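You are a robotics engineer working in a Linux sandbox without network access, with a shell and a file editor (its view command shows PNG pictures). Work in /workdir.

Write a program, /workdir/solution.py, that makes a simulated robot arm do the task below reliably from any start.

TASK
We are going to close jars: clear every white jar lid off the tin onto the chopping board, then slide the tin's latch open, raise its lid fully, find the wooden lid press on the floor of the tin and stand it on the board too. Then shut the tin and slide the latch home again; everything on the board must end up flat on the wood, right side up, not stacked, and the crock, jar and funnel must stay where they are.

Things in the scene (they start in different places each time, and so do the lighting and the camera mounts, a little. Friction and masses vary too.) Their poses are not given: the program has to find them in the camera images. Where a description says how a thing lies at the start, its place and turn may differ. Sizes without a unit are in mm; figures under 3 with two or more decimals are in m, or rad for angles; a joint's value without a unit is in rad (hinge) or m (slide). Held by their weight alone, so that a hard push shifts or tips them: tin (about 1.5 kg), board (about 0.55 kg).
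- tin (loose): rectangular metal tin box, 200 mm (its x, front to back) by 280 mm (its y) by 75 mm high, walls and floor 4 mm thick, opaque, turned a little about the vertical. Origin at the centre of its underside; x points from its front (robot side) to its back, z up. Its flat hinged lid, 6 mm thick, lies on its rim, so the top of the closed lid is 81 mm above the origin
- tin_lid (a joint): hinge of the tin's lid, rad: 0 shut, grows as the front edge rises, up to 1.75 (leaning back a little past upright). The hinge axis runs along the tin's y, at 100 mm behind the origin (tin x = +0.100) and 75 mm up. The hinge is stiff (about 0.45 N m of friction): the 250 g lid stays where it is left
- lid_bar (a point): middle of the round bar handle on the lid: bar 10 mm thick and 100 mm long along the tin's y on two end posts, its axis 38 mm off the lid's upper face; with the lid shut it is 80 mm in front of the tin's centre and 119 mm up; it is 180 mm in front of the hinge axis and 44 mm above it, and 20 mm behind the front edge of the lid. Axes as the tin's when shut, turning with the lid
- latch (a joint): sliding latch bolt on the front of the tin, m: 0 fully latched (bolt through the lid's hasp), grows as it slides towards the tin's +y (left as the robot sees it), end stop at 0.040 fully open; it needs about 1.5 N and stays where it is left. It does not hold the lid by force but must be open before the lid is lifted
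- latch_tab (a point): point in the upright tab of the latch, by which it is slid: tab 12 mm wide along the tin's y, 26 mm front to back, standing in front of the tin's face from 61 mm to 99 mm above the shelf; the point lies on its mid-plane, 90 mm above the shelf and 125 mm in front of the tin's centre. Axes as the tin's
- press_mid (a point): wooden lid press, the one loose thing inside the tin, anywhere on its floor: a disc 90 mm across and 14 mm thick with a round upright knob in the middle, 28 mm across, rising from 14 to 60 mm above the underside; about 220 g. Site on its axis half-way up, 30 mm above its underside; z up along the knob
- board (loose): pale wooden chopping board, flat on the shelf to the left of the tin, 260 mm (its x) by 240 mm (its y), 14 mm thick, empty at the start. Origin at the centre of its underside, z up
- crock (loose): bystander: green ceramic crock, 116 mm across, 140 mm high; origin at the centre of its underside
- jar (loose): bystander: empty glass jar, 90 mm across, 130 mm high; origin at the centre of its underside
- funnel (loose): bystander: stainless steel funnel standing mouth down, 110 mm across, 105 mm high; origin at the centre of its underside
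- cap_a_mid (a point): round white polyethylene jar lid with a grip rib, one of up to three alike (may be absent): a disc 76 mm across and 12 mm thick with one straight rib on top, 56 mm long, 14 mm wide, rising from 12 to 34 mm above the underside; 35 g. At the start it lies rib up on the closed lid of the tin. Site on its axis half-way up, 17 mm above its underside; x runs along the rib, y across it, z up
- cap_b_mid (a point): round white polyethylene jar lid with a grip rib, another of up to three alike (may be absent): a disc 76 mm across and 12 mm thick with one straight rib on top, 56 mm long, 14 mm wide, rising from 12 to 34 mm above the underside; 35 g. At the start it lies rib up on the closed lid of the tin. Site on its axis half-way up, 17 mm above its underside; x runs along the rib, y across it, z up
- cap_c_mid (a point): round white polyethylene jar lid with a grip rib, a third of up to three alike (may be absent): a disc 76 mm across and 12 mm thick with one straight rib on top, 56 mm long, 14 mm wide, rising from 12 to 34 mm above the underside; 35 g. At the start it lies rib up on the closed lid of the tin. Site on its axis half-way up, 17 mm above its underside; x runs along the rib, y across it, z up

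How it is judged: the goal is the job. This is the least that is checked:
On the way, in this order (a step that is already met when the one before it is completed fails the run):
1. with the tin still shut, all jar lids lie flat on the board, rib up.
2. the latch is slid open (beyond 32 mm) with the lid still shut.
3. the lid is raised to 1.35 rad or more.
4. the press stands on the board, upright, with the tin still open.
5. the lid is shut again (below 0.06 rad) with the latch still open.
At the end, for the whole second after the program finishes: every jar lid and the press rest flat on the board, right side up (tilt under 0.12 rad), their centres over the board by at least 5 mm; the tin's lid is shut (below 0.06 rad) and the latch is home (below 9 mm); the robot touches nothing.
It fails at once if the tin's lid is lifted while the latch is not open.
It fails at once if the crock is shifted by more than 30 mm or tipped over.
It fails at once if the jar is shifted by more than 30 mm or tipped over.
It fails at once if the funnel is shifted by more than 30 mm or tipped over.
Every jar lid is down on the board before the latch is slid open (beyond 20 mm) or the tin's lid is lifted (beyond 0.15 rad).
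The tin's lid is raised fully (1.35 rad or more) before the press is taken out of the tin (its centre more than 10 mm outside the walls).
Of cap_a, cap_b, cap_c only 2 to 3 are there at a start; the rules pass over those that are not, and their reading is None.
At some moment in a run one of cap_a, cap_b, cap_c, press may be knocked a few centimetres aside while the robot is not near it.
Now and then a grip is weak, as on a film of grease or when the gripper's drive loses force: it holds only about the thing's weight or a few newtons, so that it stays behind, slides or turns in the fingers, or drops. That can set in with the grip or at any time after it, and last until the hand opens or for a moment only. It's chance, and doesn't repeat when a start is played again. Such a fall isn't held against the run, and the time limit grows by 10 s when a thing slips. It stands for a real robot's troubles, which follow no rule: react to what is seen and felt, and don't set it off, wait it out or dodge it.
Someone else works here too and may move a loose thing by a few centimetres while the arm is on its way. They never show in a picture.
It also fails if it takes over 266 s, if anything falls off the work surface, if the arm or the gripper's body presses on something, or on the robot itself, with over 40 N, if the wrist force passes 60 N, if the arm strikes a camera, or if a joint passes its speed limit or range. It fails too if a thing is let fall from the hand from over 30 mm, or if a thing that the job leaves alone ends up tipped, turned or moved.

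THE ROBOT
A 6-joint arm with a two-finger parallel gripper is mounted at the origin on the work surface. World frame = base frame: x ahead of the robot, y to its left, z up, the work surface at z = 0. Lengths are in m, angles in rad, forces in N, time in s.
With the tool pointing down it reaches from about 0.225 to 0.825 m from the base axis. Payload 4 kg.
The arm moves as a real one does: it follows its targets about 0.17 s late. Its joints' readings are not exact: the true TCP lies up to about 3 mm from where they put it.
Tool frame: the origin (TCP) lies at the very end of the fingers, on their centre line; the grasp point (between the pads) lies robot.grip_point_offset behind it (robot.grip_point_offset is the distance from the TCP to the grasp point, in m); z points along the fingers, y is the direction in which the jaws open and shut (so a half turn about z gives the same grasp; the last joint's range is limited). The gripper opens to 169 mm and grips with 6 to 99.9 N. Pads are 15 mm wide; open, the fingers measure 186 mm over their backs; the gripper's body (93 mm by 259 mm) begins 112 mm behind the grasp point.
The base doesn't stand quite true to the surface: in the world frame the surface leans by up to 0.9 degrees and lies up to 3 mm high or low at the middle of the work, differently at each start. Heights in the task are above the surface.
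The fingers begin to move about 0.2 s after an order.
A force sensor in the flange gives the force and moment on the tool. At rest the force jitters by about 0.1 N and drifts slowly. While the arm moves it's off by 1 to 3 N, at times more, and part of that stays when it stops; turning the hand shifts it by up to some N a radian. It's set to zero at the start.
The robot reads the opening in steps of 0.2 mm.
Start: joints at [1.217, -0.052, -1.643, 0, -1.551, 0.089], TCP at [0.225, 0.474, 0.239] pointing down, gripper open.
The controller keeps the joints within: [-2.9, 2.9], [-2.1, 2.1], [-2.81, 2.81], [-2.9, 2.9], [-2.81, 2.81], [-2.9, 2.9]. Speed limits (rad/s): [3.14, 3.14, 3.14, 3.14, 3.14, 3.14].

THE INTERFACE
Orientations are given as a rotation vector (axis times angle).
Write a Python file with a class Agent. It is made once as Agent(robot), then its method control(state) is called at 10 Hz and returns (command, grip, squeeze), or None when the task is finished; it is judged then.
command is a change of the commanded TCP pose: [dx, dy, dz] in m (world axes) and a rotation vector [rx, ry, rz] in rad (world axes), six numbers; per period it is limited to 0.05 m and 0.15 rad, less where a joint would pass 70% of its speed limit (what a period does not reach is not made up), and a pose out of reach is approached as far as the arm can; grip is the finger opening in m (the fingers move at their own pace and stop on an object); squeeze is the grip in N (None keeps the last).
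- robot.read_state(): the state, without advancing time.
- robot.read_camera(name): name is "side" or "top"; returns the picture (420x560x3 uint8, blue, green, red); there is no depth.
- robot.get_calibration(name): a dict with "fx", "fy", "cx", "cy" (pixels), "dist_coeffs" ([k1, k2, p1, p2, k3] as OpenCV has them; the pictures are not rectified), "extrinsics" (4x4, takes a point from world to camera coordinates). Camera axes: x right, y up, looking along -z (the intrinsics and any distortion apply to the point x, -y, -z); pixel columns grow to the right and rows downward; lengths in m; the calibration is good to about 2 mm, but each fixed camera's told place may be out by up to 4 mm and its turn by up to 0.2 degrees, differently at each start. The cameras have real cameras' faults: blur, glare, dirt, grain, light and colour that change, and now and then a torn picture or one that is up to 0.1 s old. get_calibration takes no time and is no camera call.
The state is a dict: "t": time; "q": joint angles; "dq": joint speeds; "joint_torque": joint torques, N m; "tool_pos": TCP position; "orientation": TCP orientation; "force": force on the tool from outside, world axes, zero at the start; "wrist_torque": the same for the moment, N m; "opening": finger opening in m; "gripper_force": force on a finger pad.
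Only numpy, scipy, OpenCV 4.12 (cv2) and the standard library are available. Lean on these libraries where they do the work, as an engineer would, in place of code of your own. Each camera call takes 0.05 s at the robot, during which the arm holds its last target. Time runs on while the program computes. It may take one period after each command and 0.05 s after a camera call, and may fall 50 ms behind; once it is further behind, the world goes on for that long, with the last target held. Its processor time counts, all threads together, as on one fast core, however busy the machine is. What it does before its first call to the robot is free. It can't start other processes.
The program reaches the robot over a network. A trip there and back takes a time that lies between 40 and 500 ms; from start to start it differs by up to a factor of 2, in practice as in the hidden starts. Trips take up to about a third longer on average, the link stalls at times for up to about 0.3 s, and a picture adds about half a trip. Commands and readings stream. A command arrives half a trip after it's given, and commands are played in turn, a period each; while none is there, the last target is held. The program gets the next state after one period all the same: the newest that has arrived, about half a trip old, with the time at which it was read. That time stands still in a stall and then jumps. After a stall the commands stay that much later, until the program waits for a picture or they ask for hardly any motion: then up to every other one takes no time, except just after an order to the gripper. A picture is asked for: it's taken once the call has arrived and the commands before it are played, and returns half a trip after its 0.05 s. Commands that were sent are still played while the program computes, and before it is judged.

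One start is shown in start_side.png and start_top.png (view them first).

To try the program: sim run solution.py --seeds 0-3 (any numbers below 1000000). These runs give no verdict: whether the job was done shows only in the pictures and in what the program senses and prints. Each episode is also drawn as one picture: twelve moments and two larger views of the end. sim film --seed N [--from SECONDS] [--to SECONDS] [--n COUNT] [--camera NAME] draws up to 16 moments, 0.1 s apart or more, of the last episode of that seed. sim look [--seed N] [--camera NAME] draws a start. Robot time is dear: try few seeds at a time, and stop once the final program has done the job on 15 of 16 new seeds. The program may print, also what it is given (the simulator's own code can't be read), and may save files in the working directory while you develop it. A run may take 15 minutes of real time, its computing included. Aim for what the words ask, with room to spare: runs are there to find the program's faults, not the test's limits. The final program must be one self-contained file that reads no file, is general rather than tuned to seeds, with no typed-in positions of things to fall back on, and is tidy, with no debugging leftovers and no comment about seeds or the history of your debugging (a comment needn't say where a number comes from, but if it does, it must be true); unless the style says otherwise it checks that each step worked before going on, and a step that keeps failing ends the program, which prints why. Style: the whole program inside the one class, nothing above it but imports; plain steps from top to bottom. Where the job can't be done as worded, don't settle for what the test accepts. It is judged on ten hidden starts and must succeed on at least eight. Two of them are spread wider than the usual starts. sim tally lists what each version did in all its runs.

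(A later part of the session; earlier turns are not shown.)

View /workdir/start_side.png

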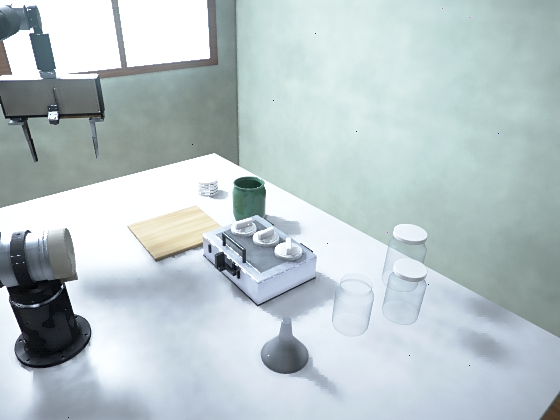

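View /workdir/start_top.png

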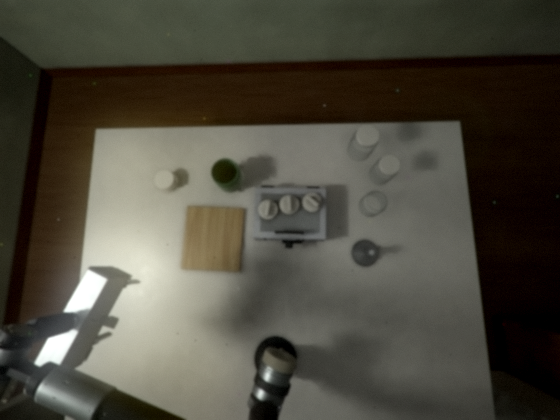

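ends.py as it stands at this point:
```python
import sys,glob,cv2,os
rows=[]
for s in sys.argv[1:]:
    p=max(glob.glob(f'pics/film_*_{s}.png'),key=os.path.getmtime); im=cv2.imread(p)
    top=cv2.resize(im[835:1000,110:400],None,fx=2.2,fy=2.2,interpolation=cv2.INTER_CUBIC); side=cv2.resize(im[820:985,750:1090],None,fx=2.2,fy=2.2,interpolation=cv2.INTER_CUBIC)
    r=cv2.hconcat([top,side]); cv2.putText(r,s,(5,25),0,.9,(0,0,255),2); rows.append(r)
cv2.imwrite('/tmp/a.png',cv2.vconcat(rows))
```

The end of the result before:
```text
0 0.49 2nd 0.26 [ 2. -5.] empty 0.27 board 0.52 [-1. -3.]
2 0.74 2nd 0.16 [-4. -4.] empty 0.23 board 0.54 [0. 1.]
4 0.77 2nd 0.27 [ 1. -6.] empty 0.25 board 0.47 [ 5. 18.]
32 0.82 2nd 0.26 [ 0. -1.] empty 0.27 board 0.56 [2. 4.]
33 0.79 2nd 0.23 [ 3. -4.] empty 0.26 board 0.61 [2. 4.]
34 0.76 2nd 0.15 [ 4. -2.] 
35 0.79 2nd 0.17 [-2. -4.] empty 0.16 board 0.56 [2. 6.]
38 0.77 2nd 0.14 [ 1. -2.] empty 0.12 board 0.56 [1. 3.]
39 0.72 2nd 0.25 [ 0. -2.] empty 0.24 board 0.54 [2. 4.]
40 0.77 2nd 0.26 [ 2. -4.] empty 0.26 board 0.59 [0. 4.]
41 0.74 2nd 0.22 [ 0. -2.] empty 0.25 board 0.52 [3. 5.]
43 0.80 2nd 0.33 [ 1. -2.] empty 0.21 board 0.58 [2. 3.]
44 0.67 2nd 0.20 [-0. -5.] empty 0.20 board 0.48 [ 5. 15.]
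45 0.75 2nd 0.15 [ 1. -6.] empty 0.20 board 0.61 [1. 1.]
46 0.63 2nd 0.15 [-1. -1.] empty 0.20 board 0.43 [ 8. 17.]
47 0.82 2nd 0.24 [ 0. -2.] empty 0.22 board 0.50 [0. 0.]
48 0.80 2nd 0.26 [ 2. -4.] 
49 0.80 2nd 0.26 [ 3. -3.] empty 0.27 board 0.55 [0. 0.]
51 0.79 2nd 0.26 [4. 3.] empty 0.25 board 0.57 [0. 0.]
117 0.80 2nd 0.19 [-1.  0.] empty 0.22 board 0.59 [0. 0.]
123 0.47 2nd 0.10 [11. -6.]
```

```bash
cd /workdir && md5sum solution.py; sim run solution.py --seeds 123,126-128 | sed 's/(forces smoothed[^)]*)//'; python3 ends.py 123 126 127 128
```

View /tmp/a.png

```text
bc730b772cb2b1b9a8ad9d0e1f0051a7  solution.py
seed 123: ran (161.62 s, 6.24 s of it while the program computed)
  peaks : {'wrist_N': 13.27, 'joint_speed': 0.49}; upsets: ['board was moved 18 mm at 4.8 s', 'press knocked at 44.5 s']
  printed:
    Done.
seed 126: ran (182.25 s, 6.3 s of it while the program computed)
  peaks : {'wrist_N': 12.14, 'joint_speed': 0.49}; upsets: ['board was moved 18 mm at 12.3 s', 'cap_a knocked at 19.0 s']
  printed:
    Done.
seed 127: ran (190.32 s, 7.58 s of it while the program computed)
  peaks : {'wrist_N': 12.9, 'joint_speed': 0.56}; upsets: ['press knocked at 23.8 s']
  printed:
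    Done.
seed 128: ran (209.15 s, 7.39 s of it while the program computed)
  peaks : {'wrist_N': 12.26, 'joint_speed': 0.46}
  printed:
    Done.
seed 123 drawn, picture: /workdir/pics/film_144_123.png
seed 126 drawn, picture: /workdir/pics/film_144_126.png
seed 127 drawn, picture: /workdir/pics/film_144_127.png
seed 128 drawn, picture: /workdir/pics/film_144_128.png
4 run
```

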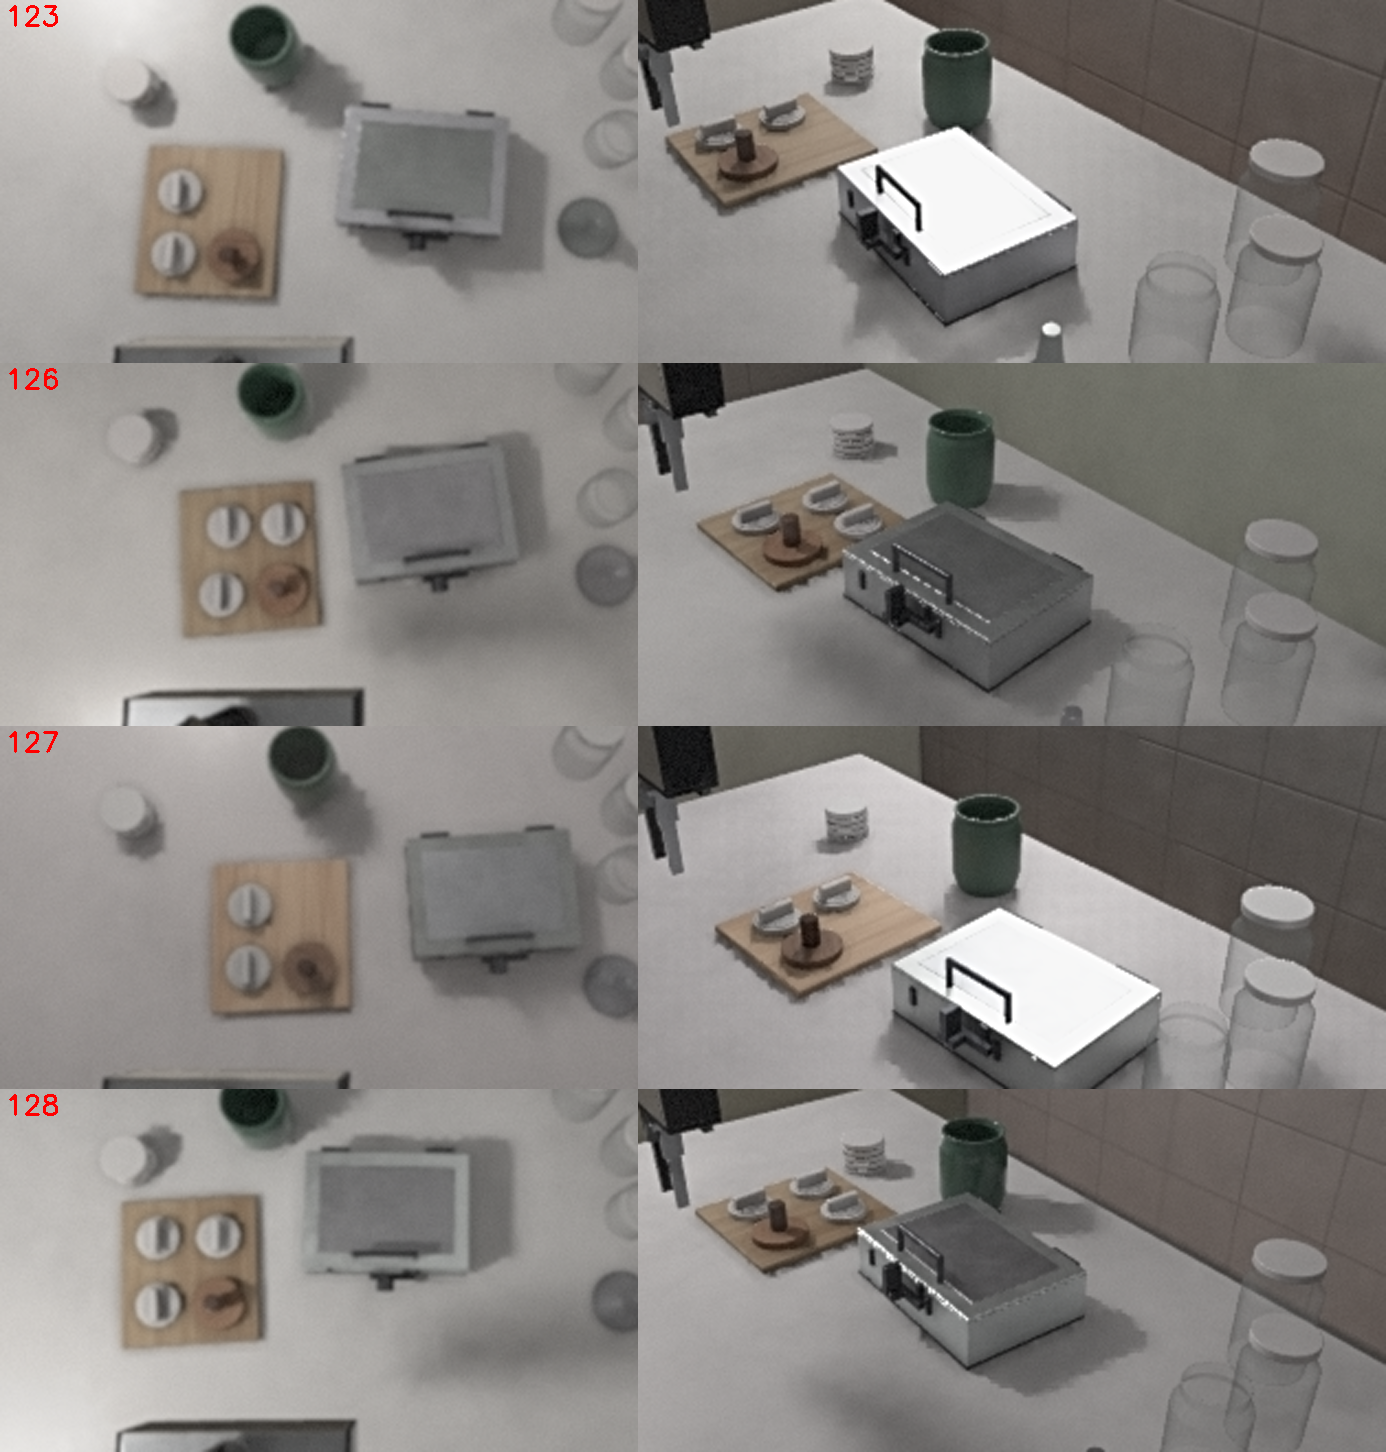

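```bash
cd /workdir && sim run solution.py --seeds 129-132 | sed 's/(forces smoothed[^)]*)//'; python3 ends.py 129 130 131 132
```

View /tmp/a.png

```text
seed 129: ran (169.41 s, 5.87 s of it while the program computed)
  peaks : {'wrist_N': 14.2, 'joint_speed': 0.48}; upsets: ['press knocked at 47.3 s']
  printed:
    Done.
seed 130: ran (203.57 s, 7.36 s of it while the program computed)
  peaks : {'wrist_N': 13.59, 'joint_speed': 0.54}; upsets: ['board was moved 34 mm at 5.2 s', 'cap_a knocked at 32.9 s']
  printed:
    Done.
seed 131: ran (190.45 s, 6.83 s of it while the program computed)
  peaks : {'wrist_N': 14.09, 'joint_speed': 0.56}; upsets: ['cap_b knocked at 47.8 s']
  printed:
    Done.
seed 132: ran (184.55 s, 5.98 s of it while the program computed)
  peaks : {'wrist_N': 13.25, 'joint_speed': 0.51}
  printed:
    Done.
seed 129 drawn, picture: /workdir/pics/film_148_129.png
seed 130 drawn, picture: /workdir/pics/film_148_130.png
seed 131 drawn, picture: /workdir/pics/film_148_131.png
seed 132 drawn, picture: /workdir/pics/film_148_132.png
4 run
```

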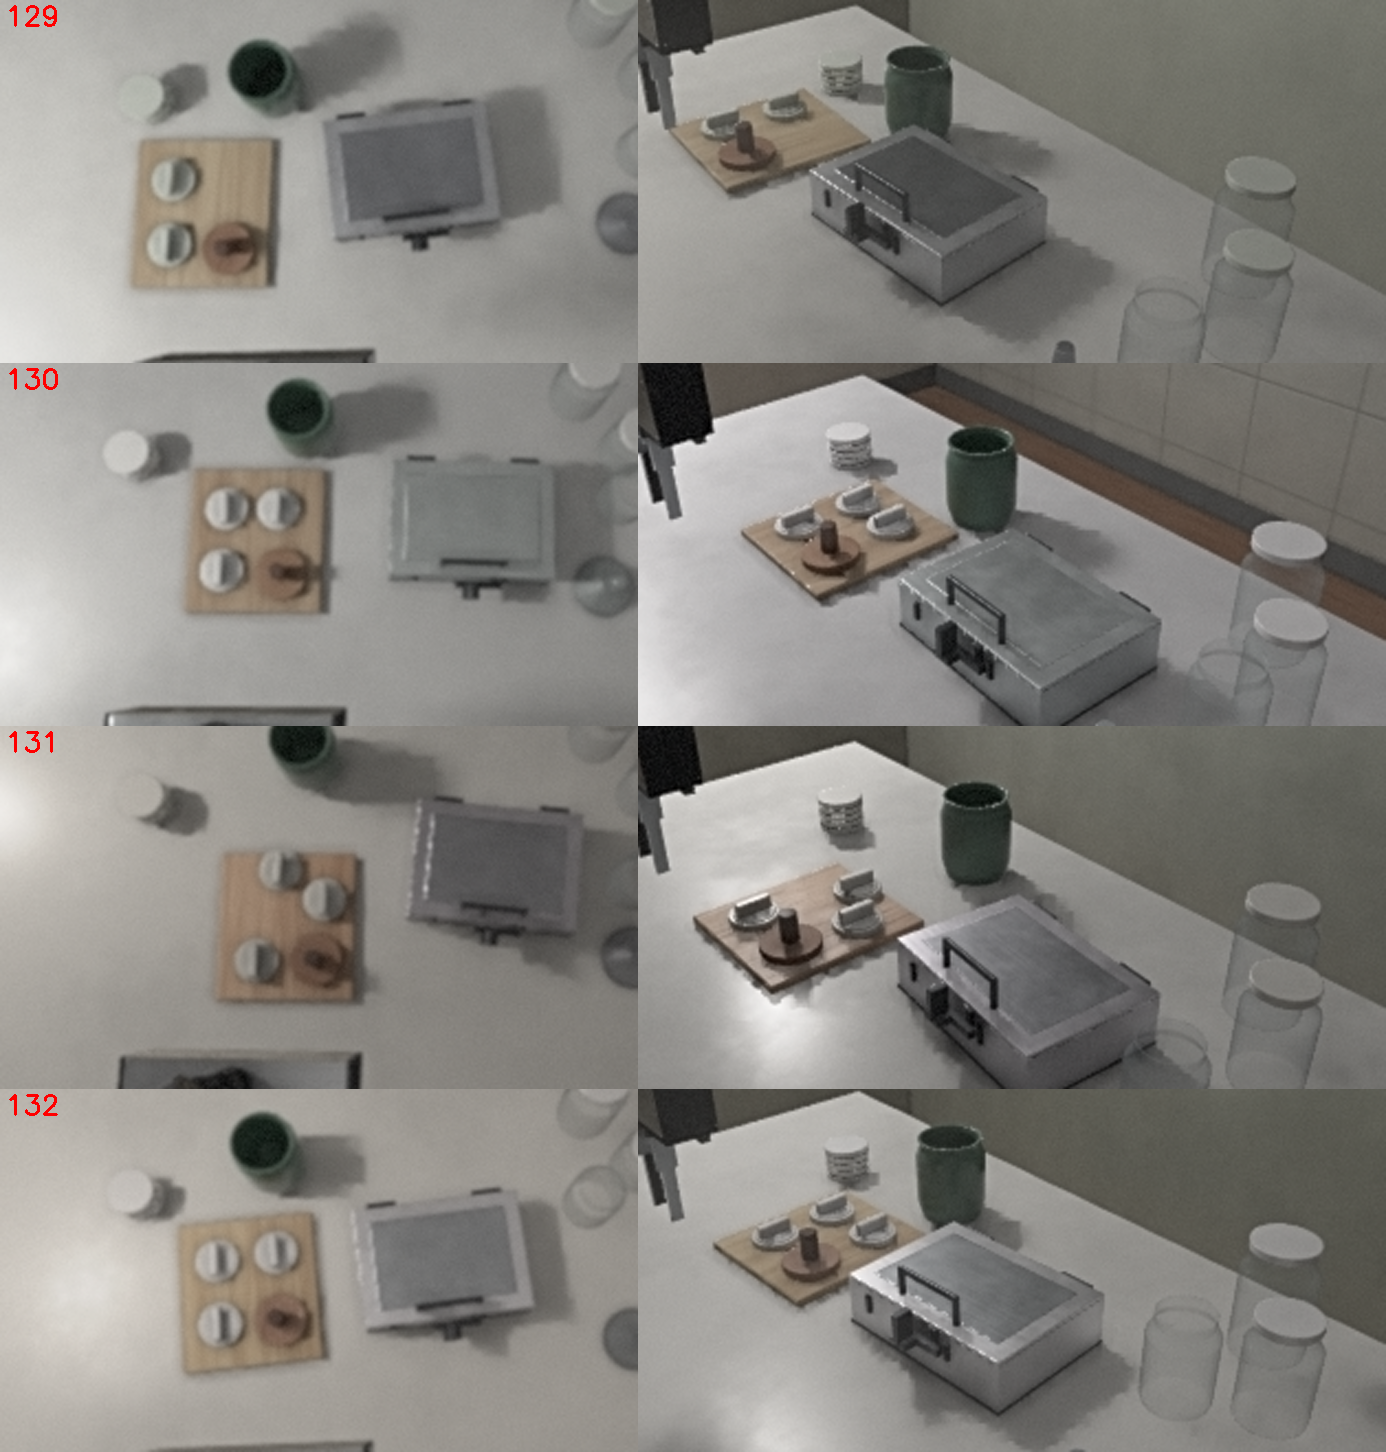

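```bash
cd /workdir && sim run solution.py --seeds 133-136 | sed 's/(forces smoothed[^)]*)//'; python3 ends.py 133 134 135 136
```

View /tmp/a.png

```text
seed 133: ran (178.65 s, 6.71 s of it while the program computed)
  peaks : {'wrist_N': 12.58, 'joint_speed': 0.5}; upsets: ['board was moved 21 mm at 12.3 s']
  printed:
    Done.
seed 134: ran (180.67 s, 6.83 s of it while the program computed)
  peaks : {'wrist_N': 12.27, 'joint_speed': 0.51}; upsets: ['cap_b knocked at 13.0 s', 'board was moved 31 mm at 13.1 s']
  printed:
    Done.
seed 135: ran (183.49 s, 6.2 s of it while the program computed)
  peaks : {'wrist_N': 13.22, 'joint_speed': 0.56}; upsets: ['cap_b knocked at 34.8 s']
  printed:
    Done.
seed 136: ran (185.05 s, 6.83 s of it while the program computed)
  peaks : {'wrist_N': 11.52, 'joint_speed': 0.55}; upsets: ['board was moved 29 mm at 12.2 s', 'cap_c knocked at 40.9 s']
  printed:
    Done.
seed 133 drawn, picture: /workdir/pics/film_152_133.png
seed 134 drawn, picture: /workdir/pics/film_152_134.png
seed 135 drawn, picture: /workdir/pics/film_152_135.png
seed 136 drawn, picture: /workdir/pics/film_152_136.png
4 run
```

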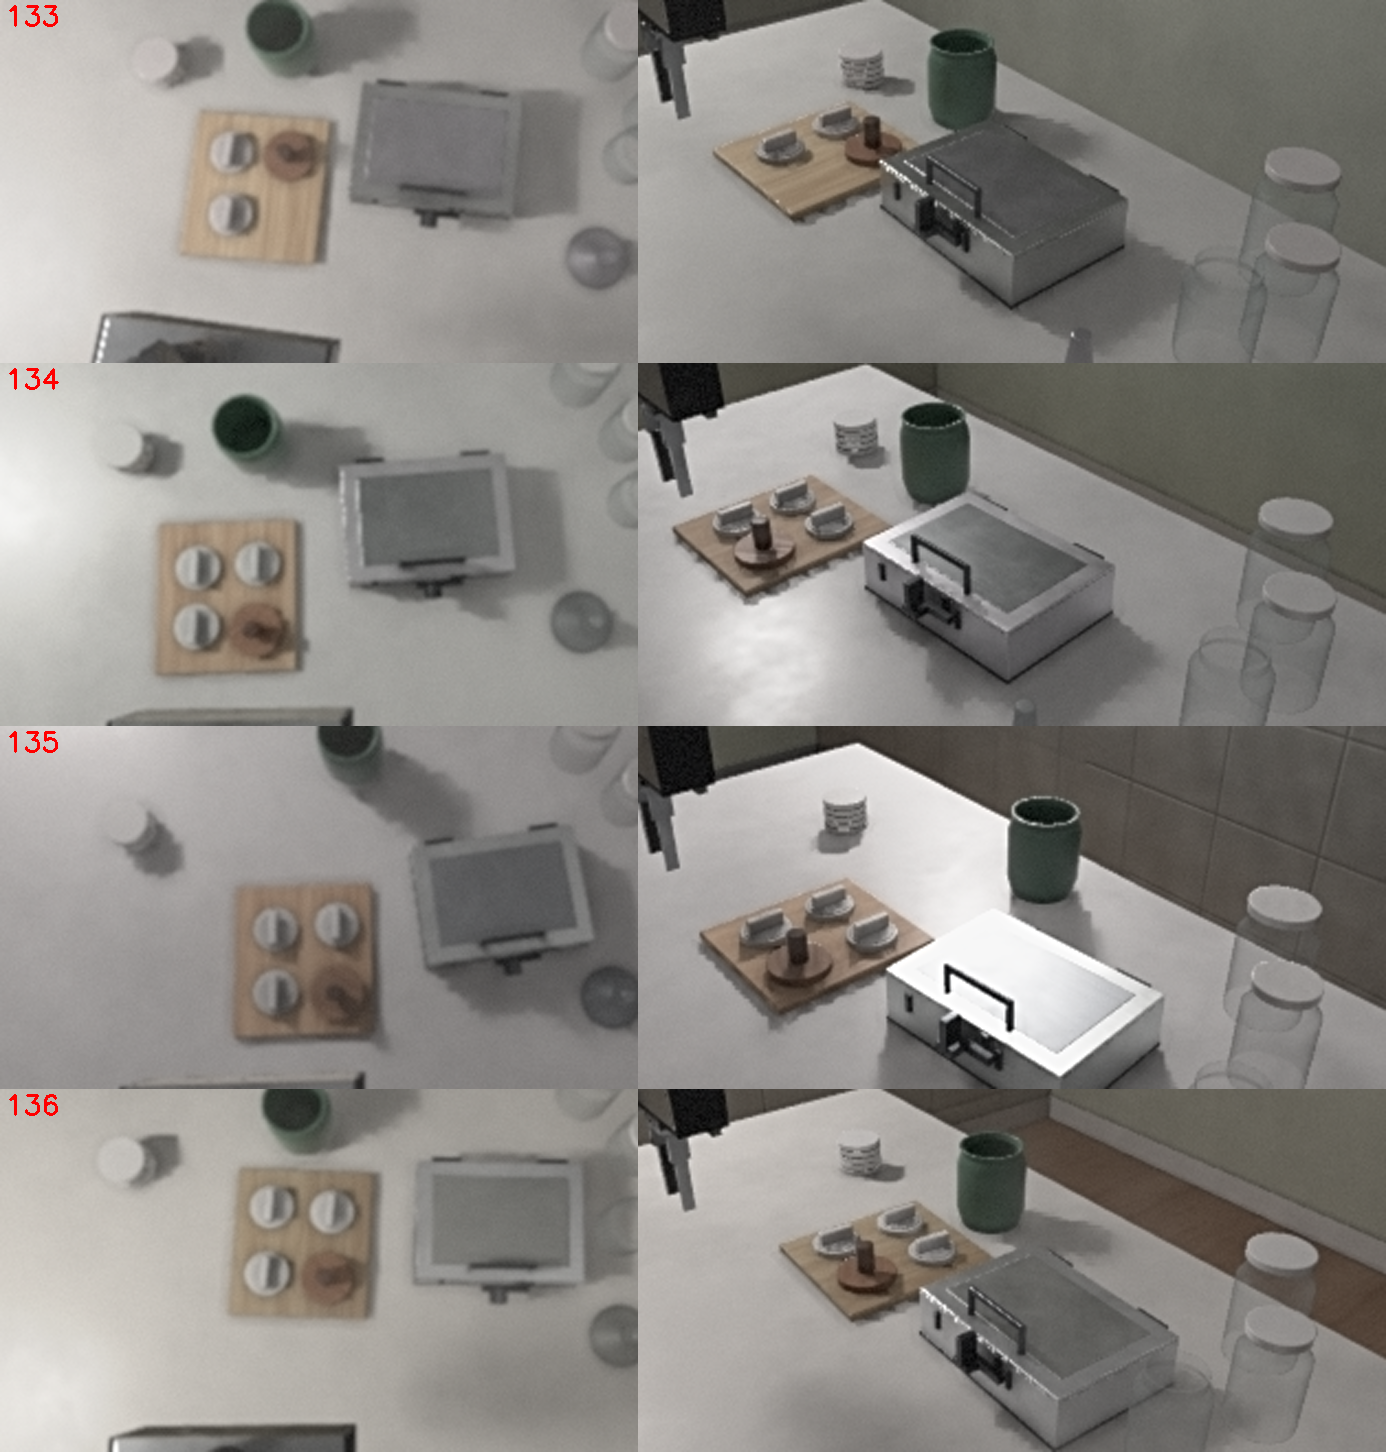

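View /workdir/pics/film_152_133.png

```bash
cd /workdir && sim film --seed 133 --from 96 --to 136 --n 16 --camera side
```

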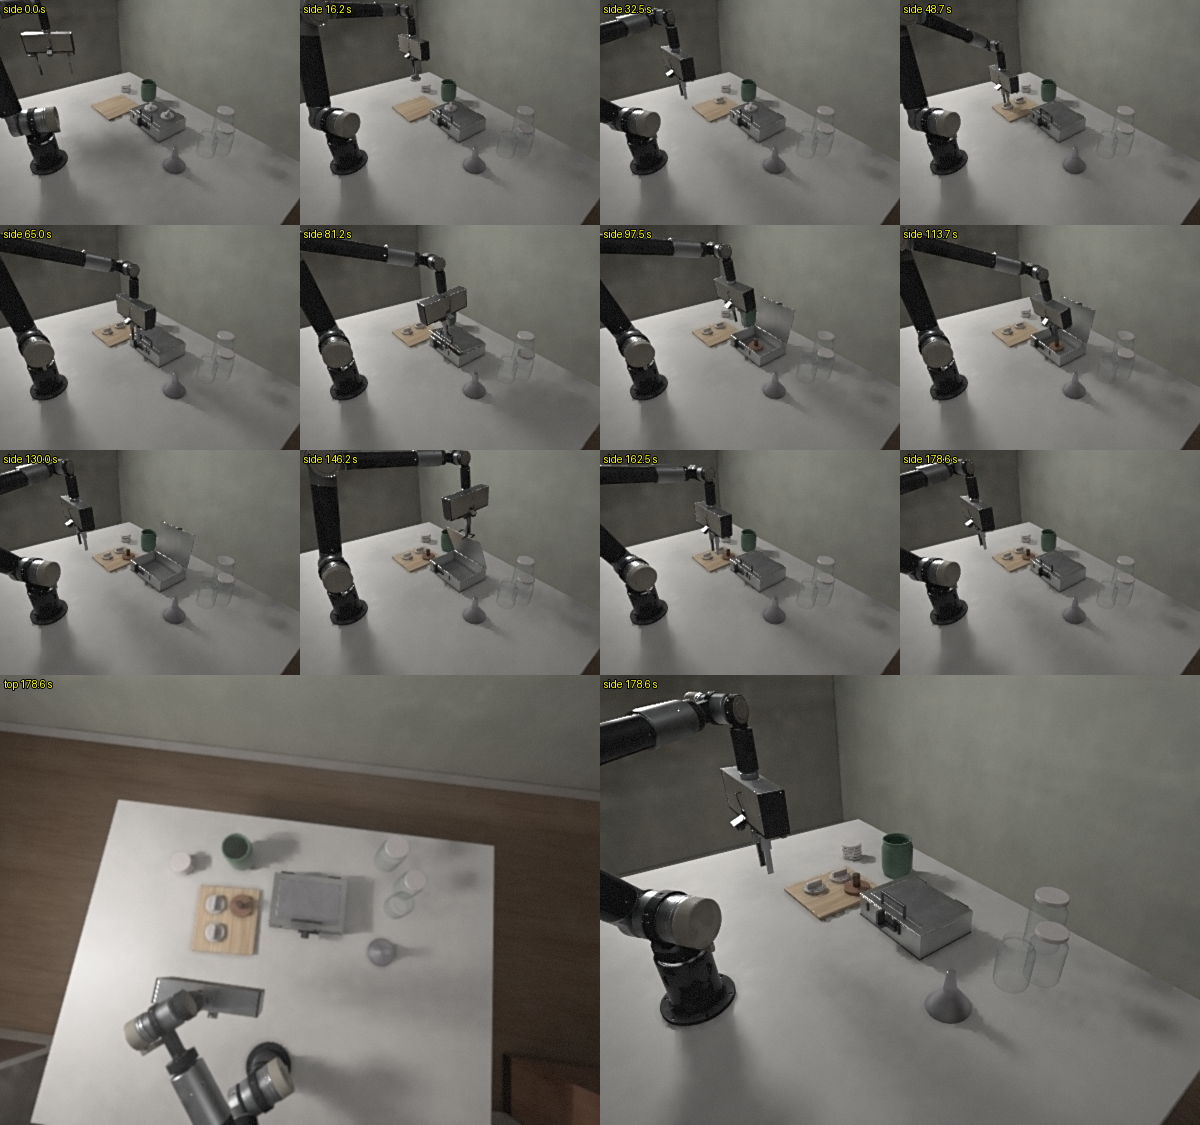

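```text
picture: /workdir/pics/part_3_133.png
```

```bash
cd /workdir && sim run solution.py --seeds 137-141 | sed 's/(forces smoothed[^)]*)//'; python3 ends.py 137 138 139 140 141
```

View /tmp/a.png

```text
seed 137: ran (173.92 s, 6.09 s of it while the program computed)
  peaks : {'wrist_N': 13.02, 'joint_speed': 0.55}; upsets: ['board was moved 26 mm at 5.3 s', 'cap_c knocked at 52.4 s']
  printed:
    Done.
seed 138: ran (187.32 s, 6.97 s of it while the program computed)
  peaks : {'wrist_N': 12.89, 'joint_speed': 0.57}; upsets: ['press knocked at 38.6 s']
  printed:
    Done.
seed 139: ran (181.96 s, 6.58 s of it while the program computed)
  peaks : {'wrist_N': 11.99, 'joint_speed': 0.52}; upsets: ['press knocked at 25.4 s']
  printed:
    Done.
seed 140: ran (151.57 s, 5.2 s of it while the program computed)
  peaks : {'wrist_N': 10.71, 'joint_speed': 0.44}; upsets: ['board was moved 17 mm at 11.9 s', 'cap_c knocked at 20.9 s']
  printed:
    Done.
seed 141: ran (188.65 s, 7.19 s of it while the program computed)
  peaks : {'wrist_N': 12.11, 'joint_speed': 0.47}; upsets: ['board was moved 33 mm at 12.7 s', 'press knocked at 47.9 s']
  printed:
    Done.
seed 137 drawn, picture: /workdir/pics/film_157_137.png
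seed 138 drawn, picture: /workdir/pics/film_157_138.png
seed 139 drawn, picture: /workdir/pics/film_157_139.png
seed 140 drawn, picture: /workdir/pics/film_157_140.png
seed 141 drawn, picture: /workdir/pics/film_157_141.png
5 run
```

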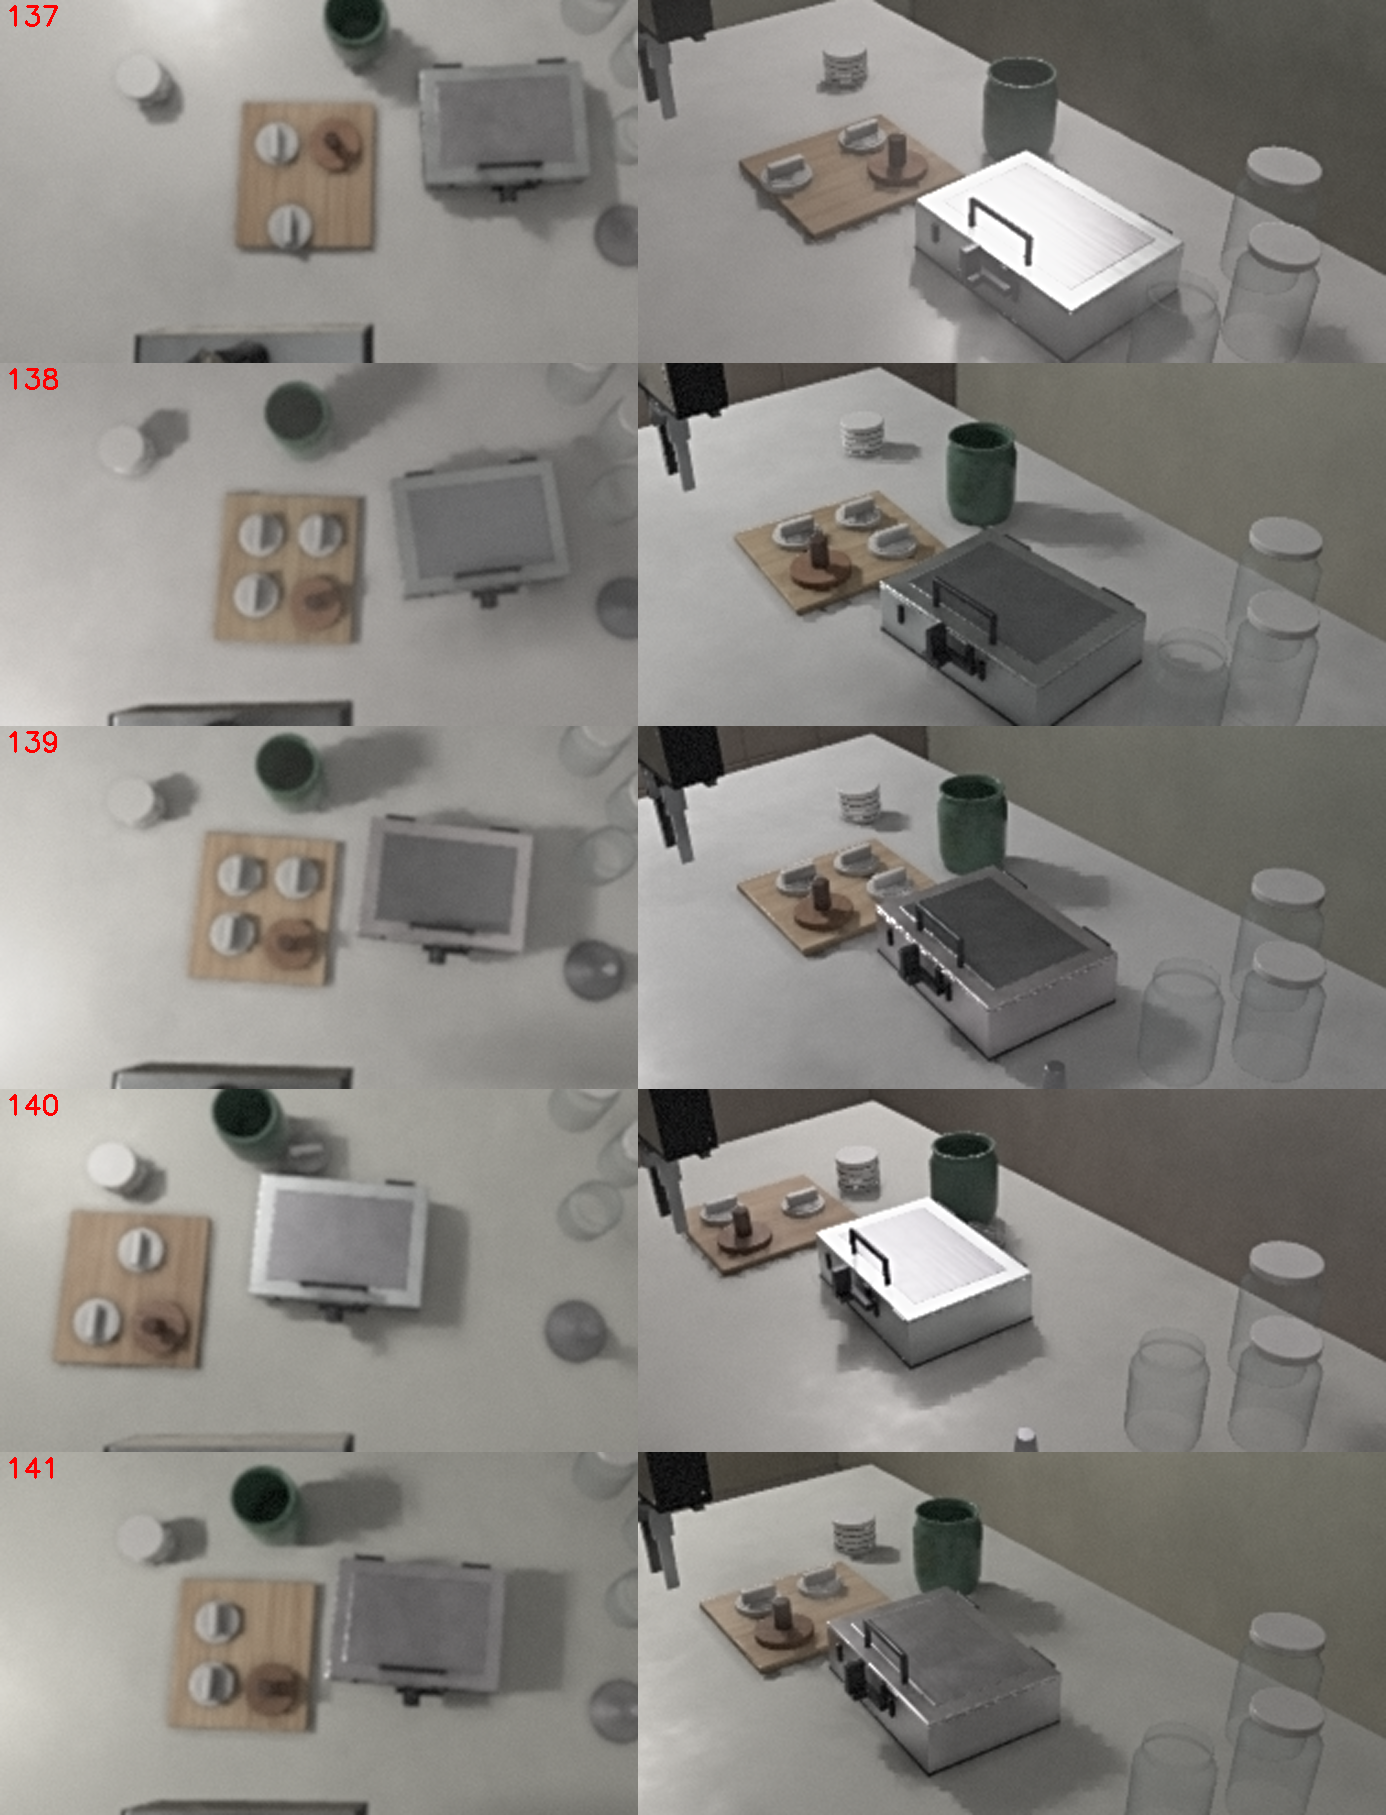

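```bash
cd /workdir && python3 - <<'EOF'
import subprocess,re,cv2
rows=[]
for s in (127,129,133,137,141,140):
    o=subprocess.run(f'sim look --seed {s} --camera top',shell=True,capture_output=True,text=True).stdout
    im=cv2.imread(re.search(r'/\S+\.png',o)[0]); h,w=im.shape[:2]
    t=cv2.resize(im[int(.33*h):int(.66*h),int(.25*w):int(.72*w)],(520,274),interpolation=cv2.INTER_CUBIC); cv2.putText(t,str(s),(5,25),0,.8,(0,0,255),2); rows.append(t)
cv2.imwrite('/tmp/a.png',cv2.vconcat([cv2.hconcat(rows[:3]),cv2.hconcat(rows[3:])]))
EOF
md5sum solution.py; sim tally | tail -9; wc -l solution.py; grep -n -i "seed\|open(\|print(\|pickle" solution.py; sed -n 1,8p solution.py
```

View /tmp/a.png

View /workdir/pics/film_157_140.png

```text
bc730b772cb2b1b9a8ad9d0e1f0051a7  solution.py
version 22, dev.py: 1 runs, on seeds 103; peak wrist force 6 N, highest fall 0 mm, largest shift of a thing to be left alone 0 mm
version 23, solution.py: 4 runs, on seeds 103-106; peak wrist force 19 N, highest fall 15 mm, largest shift of a thing to be left alone 0 mm
version 24, solution.py: 4 runs, on seeds 107-110; peak wrist force 13 N, highest fall 29 mm, largest shift of a thing to be left alone 0 mm
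version 25, dev.py: 1 runs, on seeds 109; peak wrist force 2 N, highest fall 0 mm, largest shift of a thing to be left alone 0 mm
version 26, solution.py: 8 runs, on seeds 109,111-117; peak wrist force 18 N, highest fall 1 mm, largest shift of a thing to be left alone 0 mm
version 27, dev.py: 1 runs, on seeds 117; peak wrist force 17 N, highest fall 0 mm, largest shift of a thing to be left alone 0 mm
version 28, solution.py: 8 runs, on seeds 118-125; peak wrist force 15 N, highest fall 0 mm, largest shift of a thing to be left alone 0 mm
version 29, dev.py: 1 runs, on seeds 123; peak wrist force 12 N, highest fall 0 mm, largest shift of a thing to be left alone 0 mm
version 30, solution.py as it stands: 17 runs, on seeds 123,126-141; peak wrist force 14 N, highest fall 27 mm, largest shift of a thing to be left alone 0 mm
800 solution.py
64:            print("Done.")
66:            print(f"Stopped: {reason}.")
from types import SimpleNamespace

import cv2
import numpy as np
from scipy.spatial.transform import Rotation


class Agent:
```

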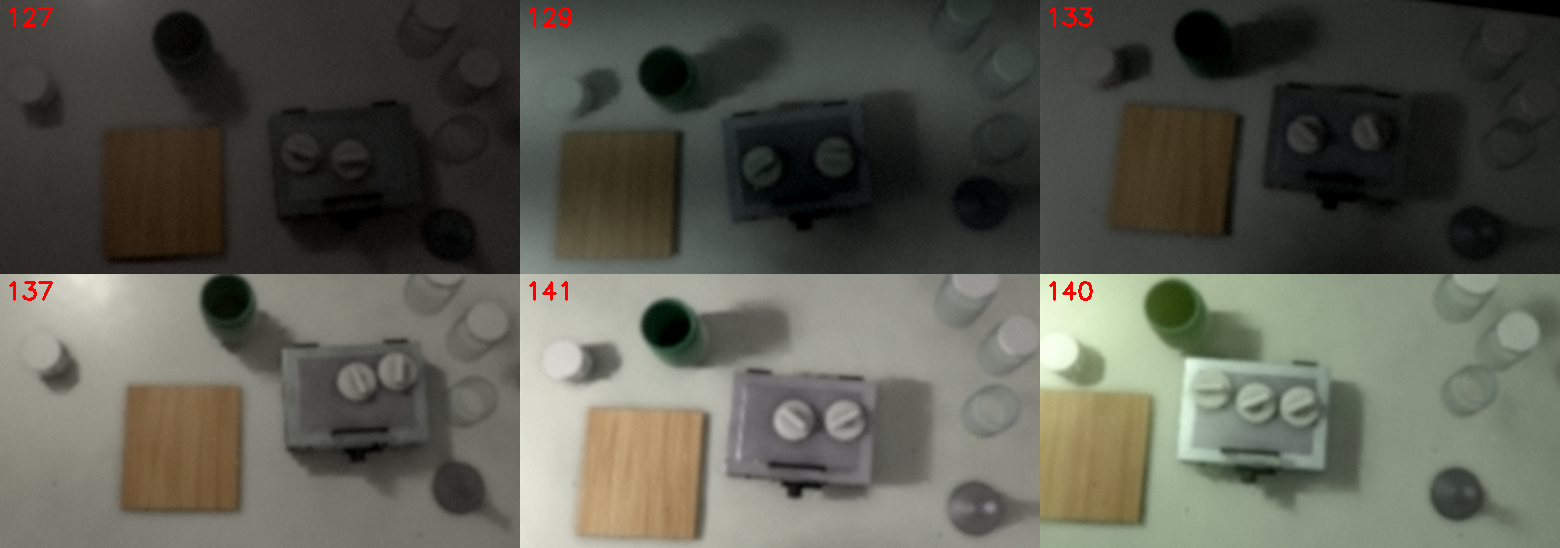

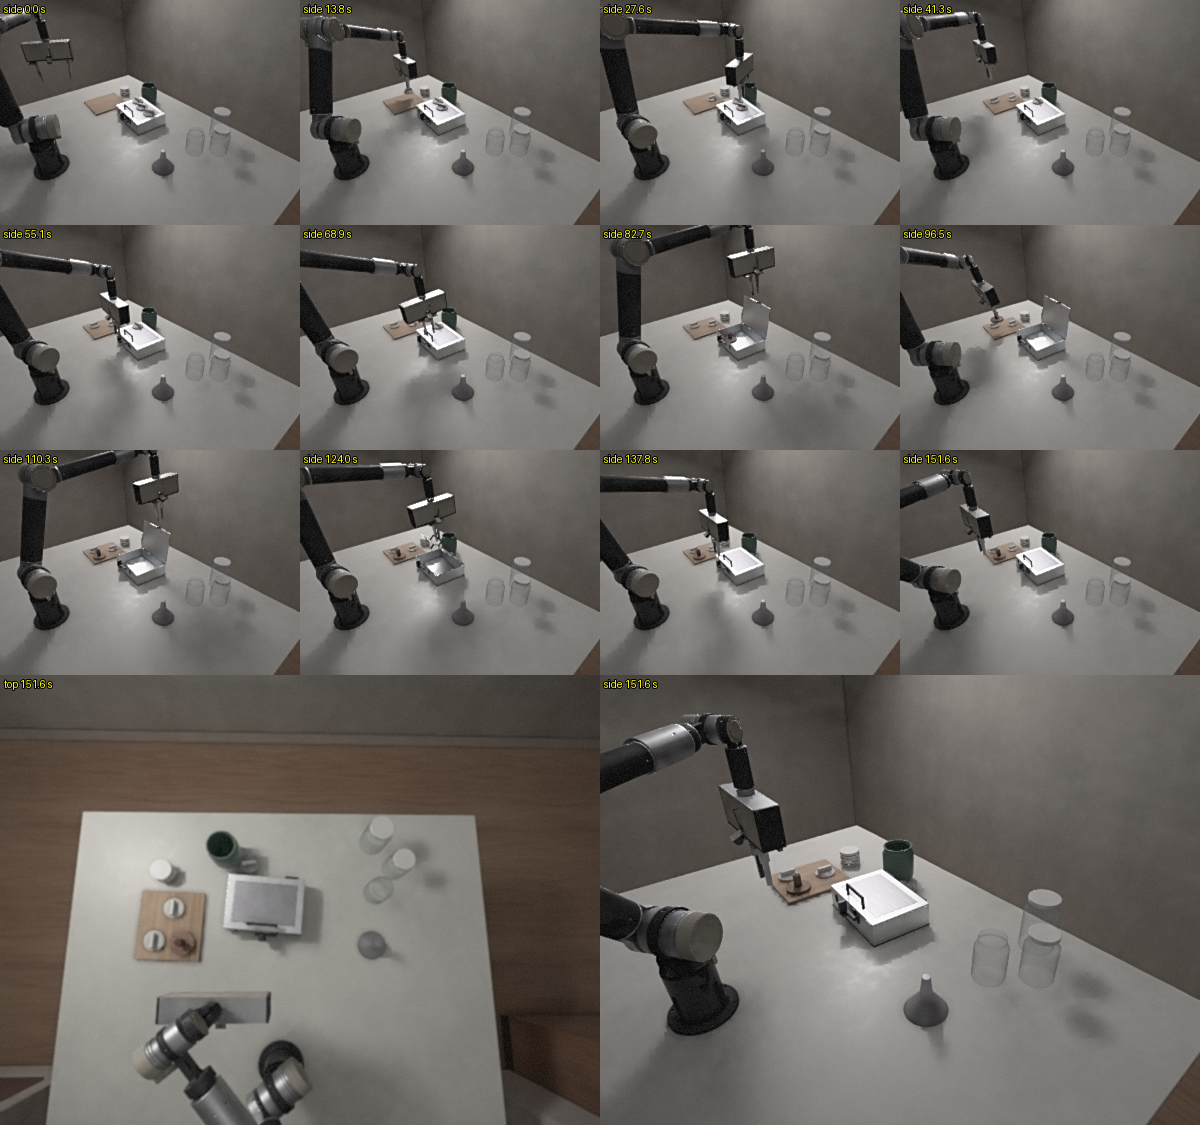

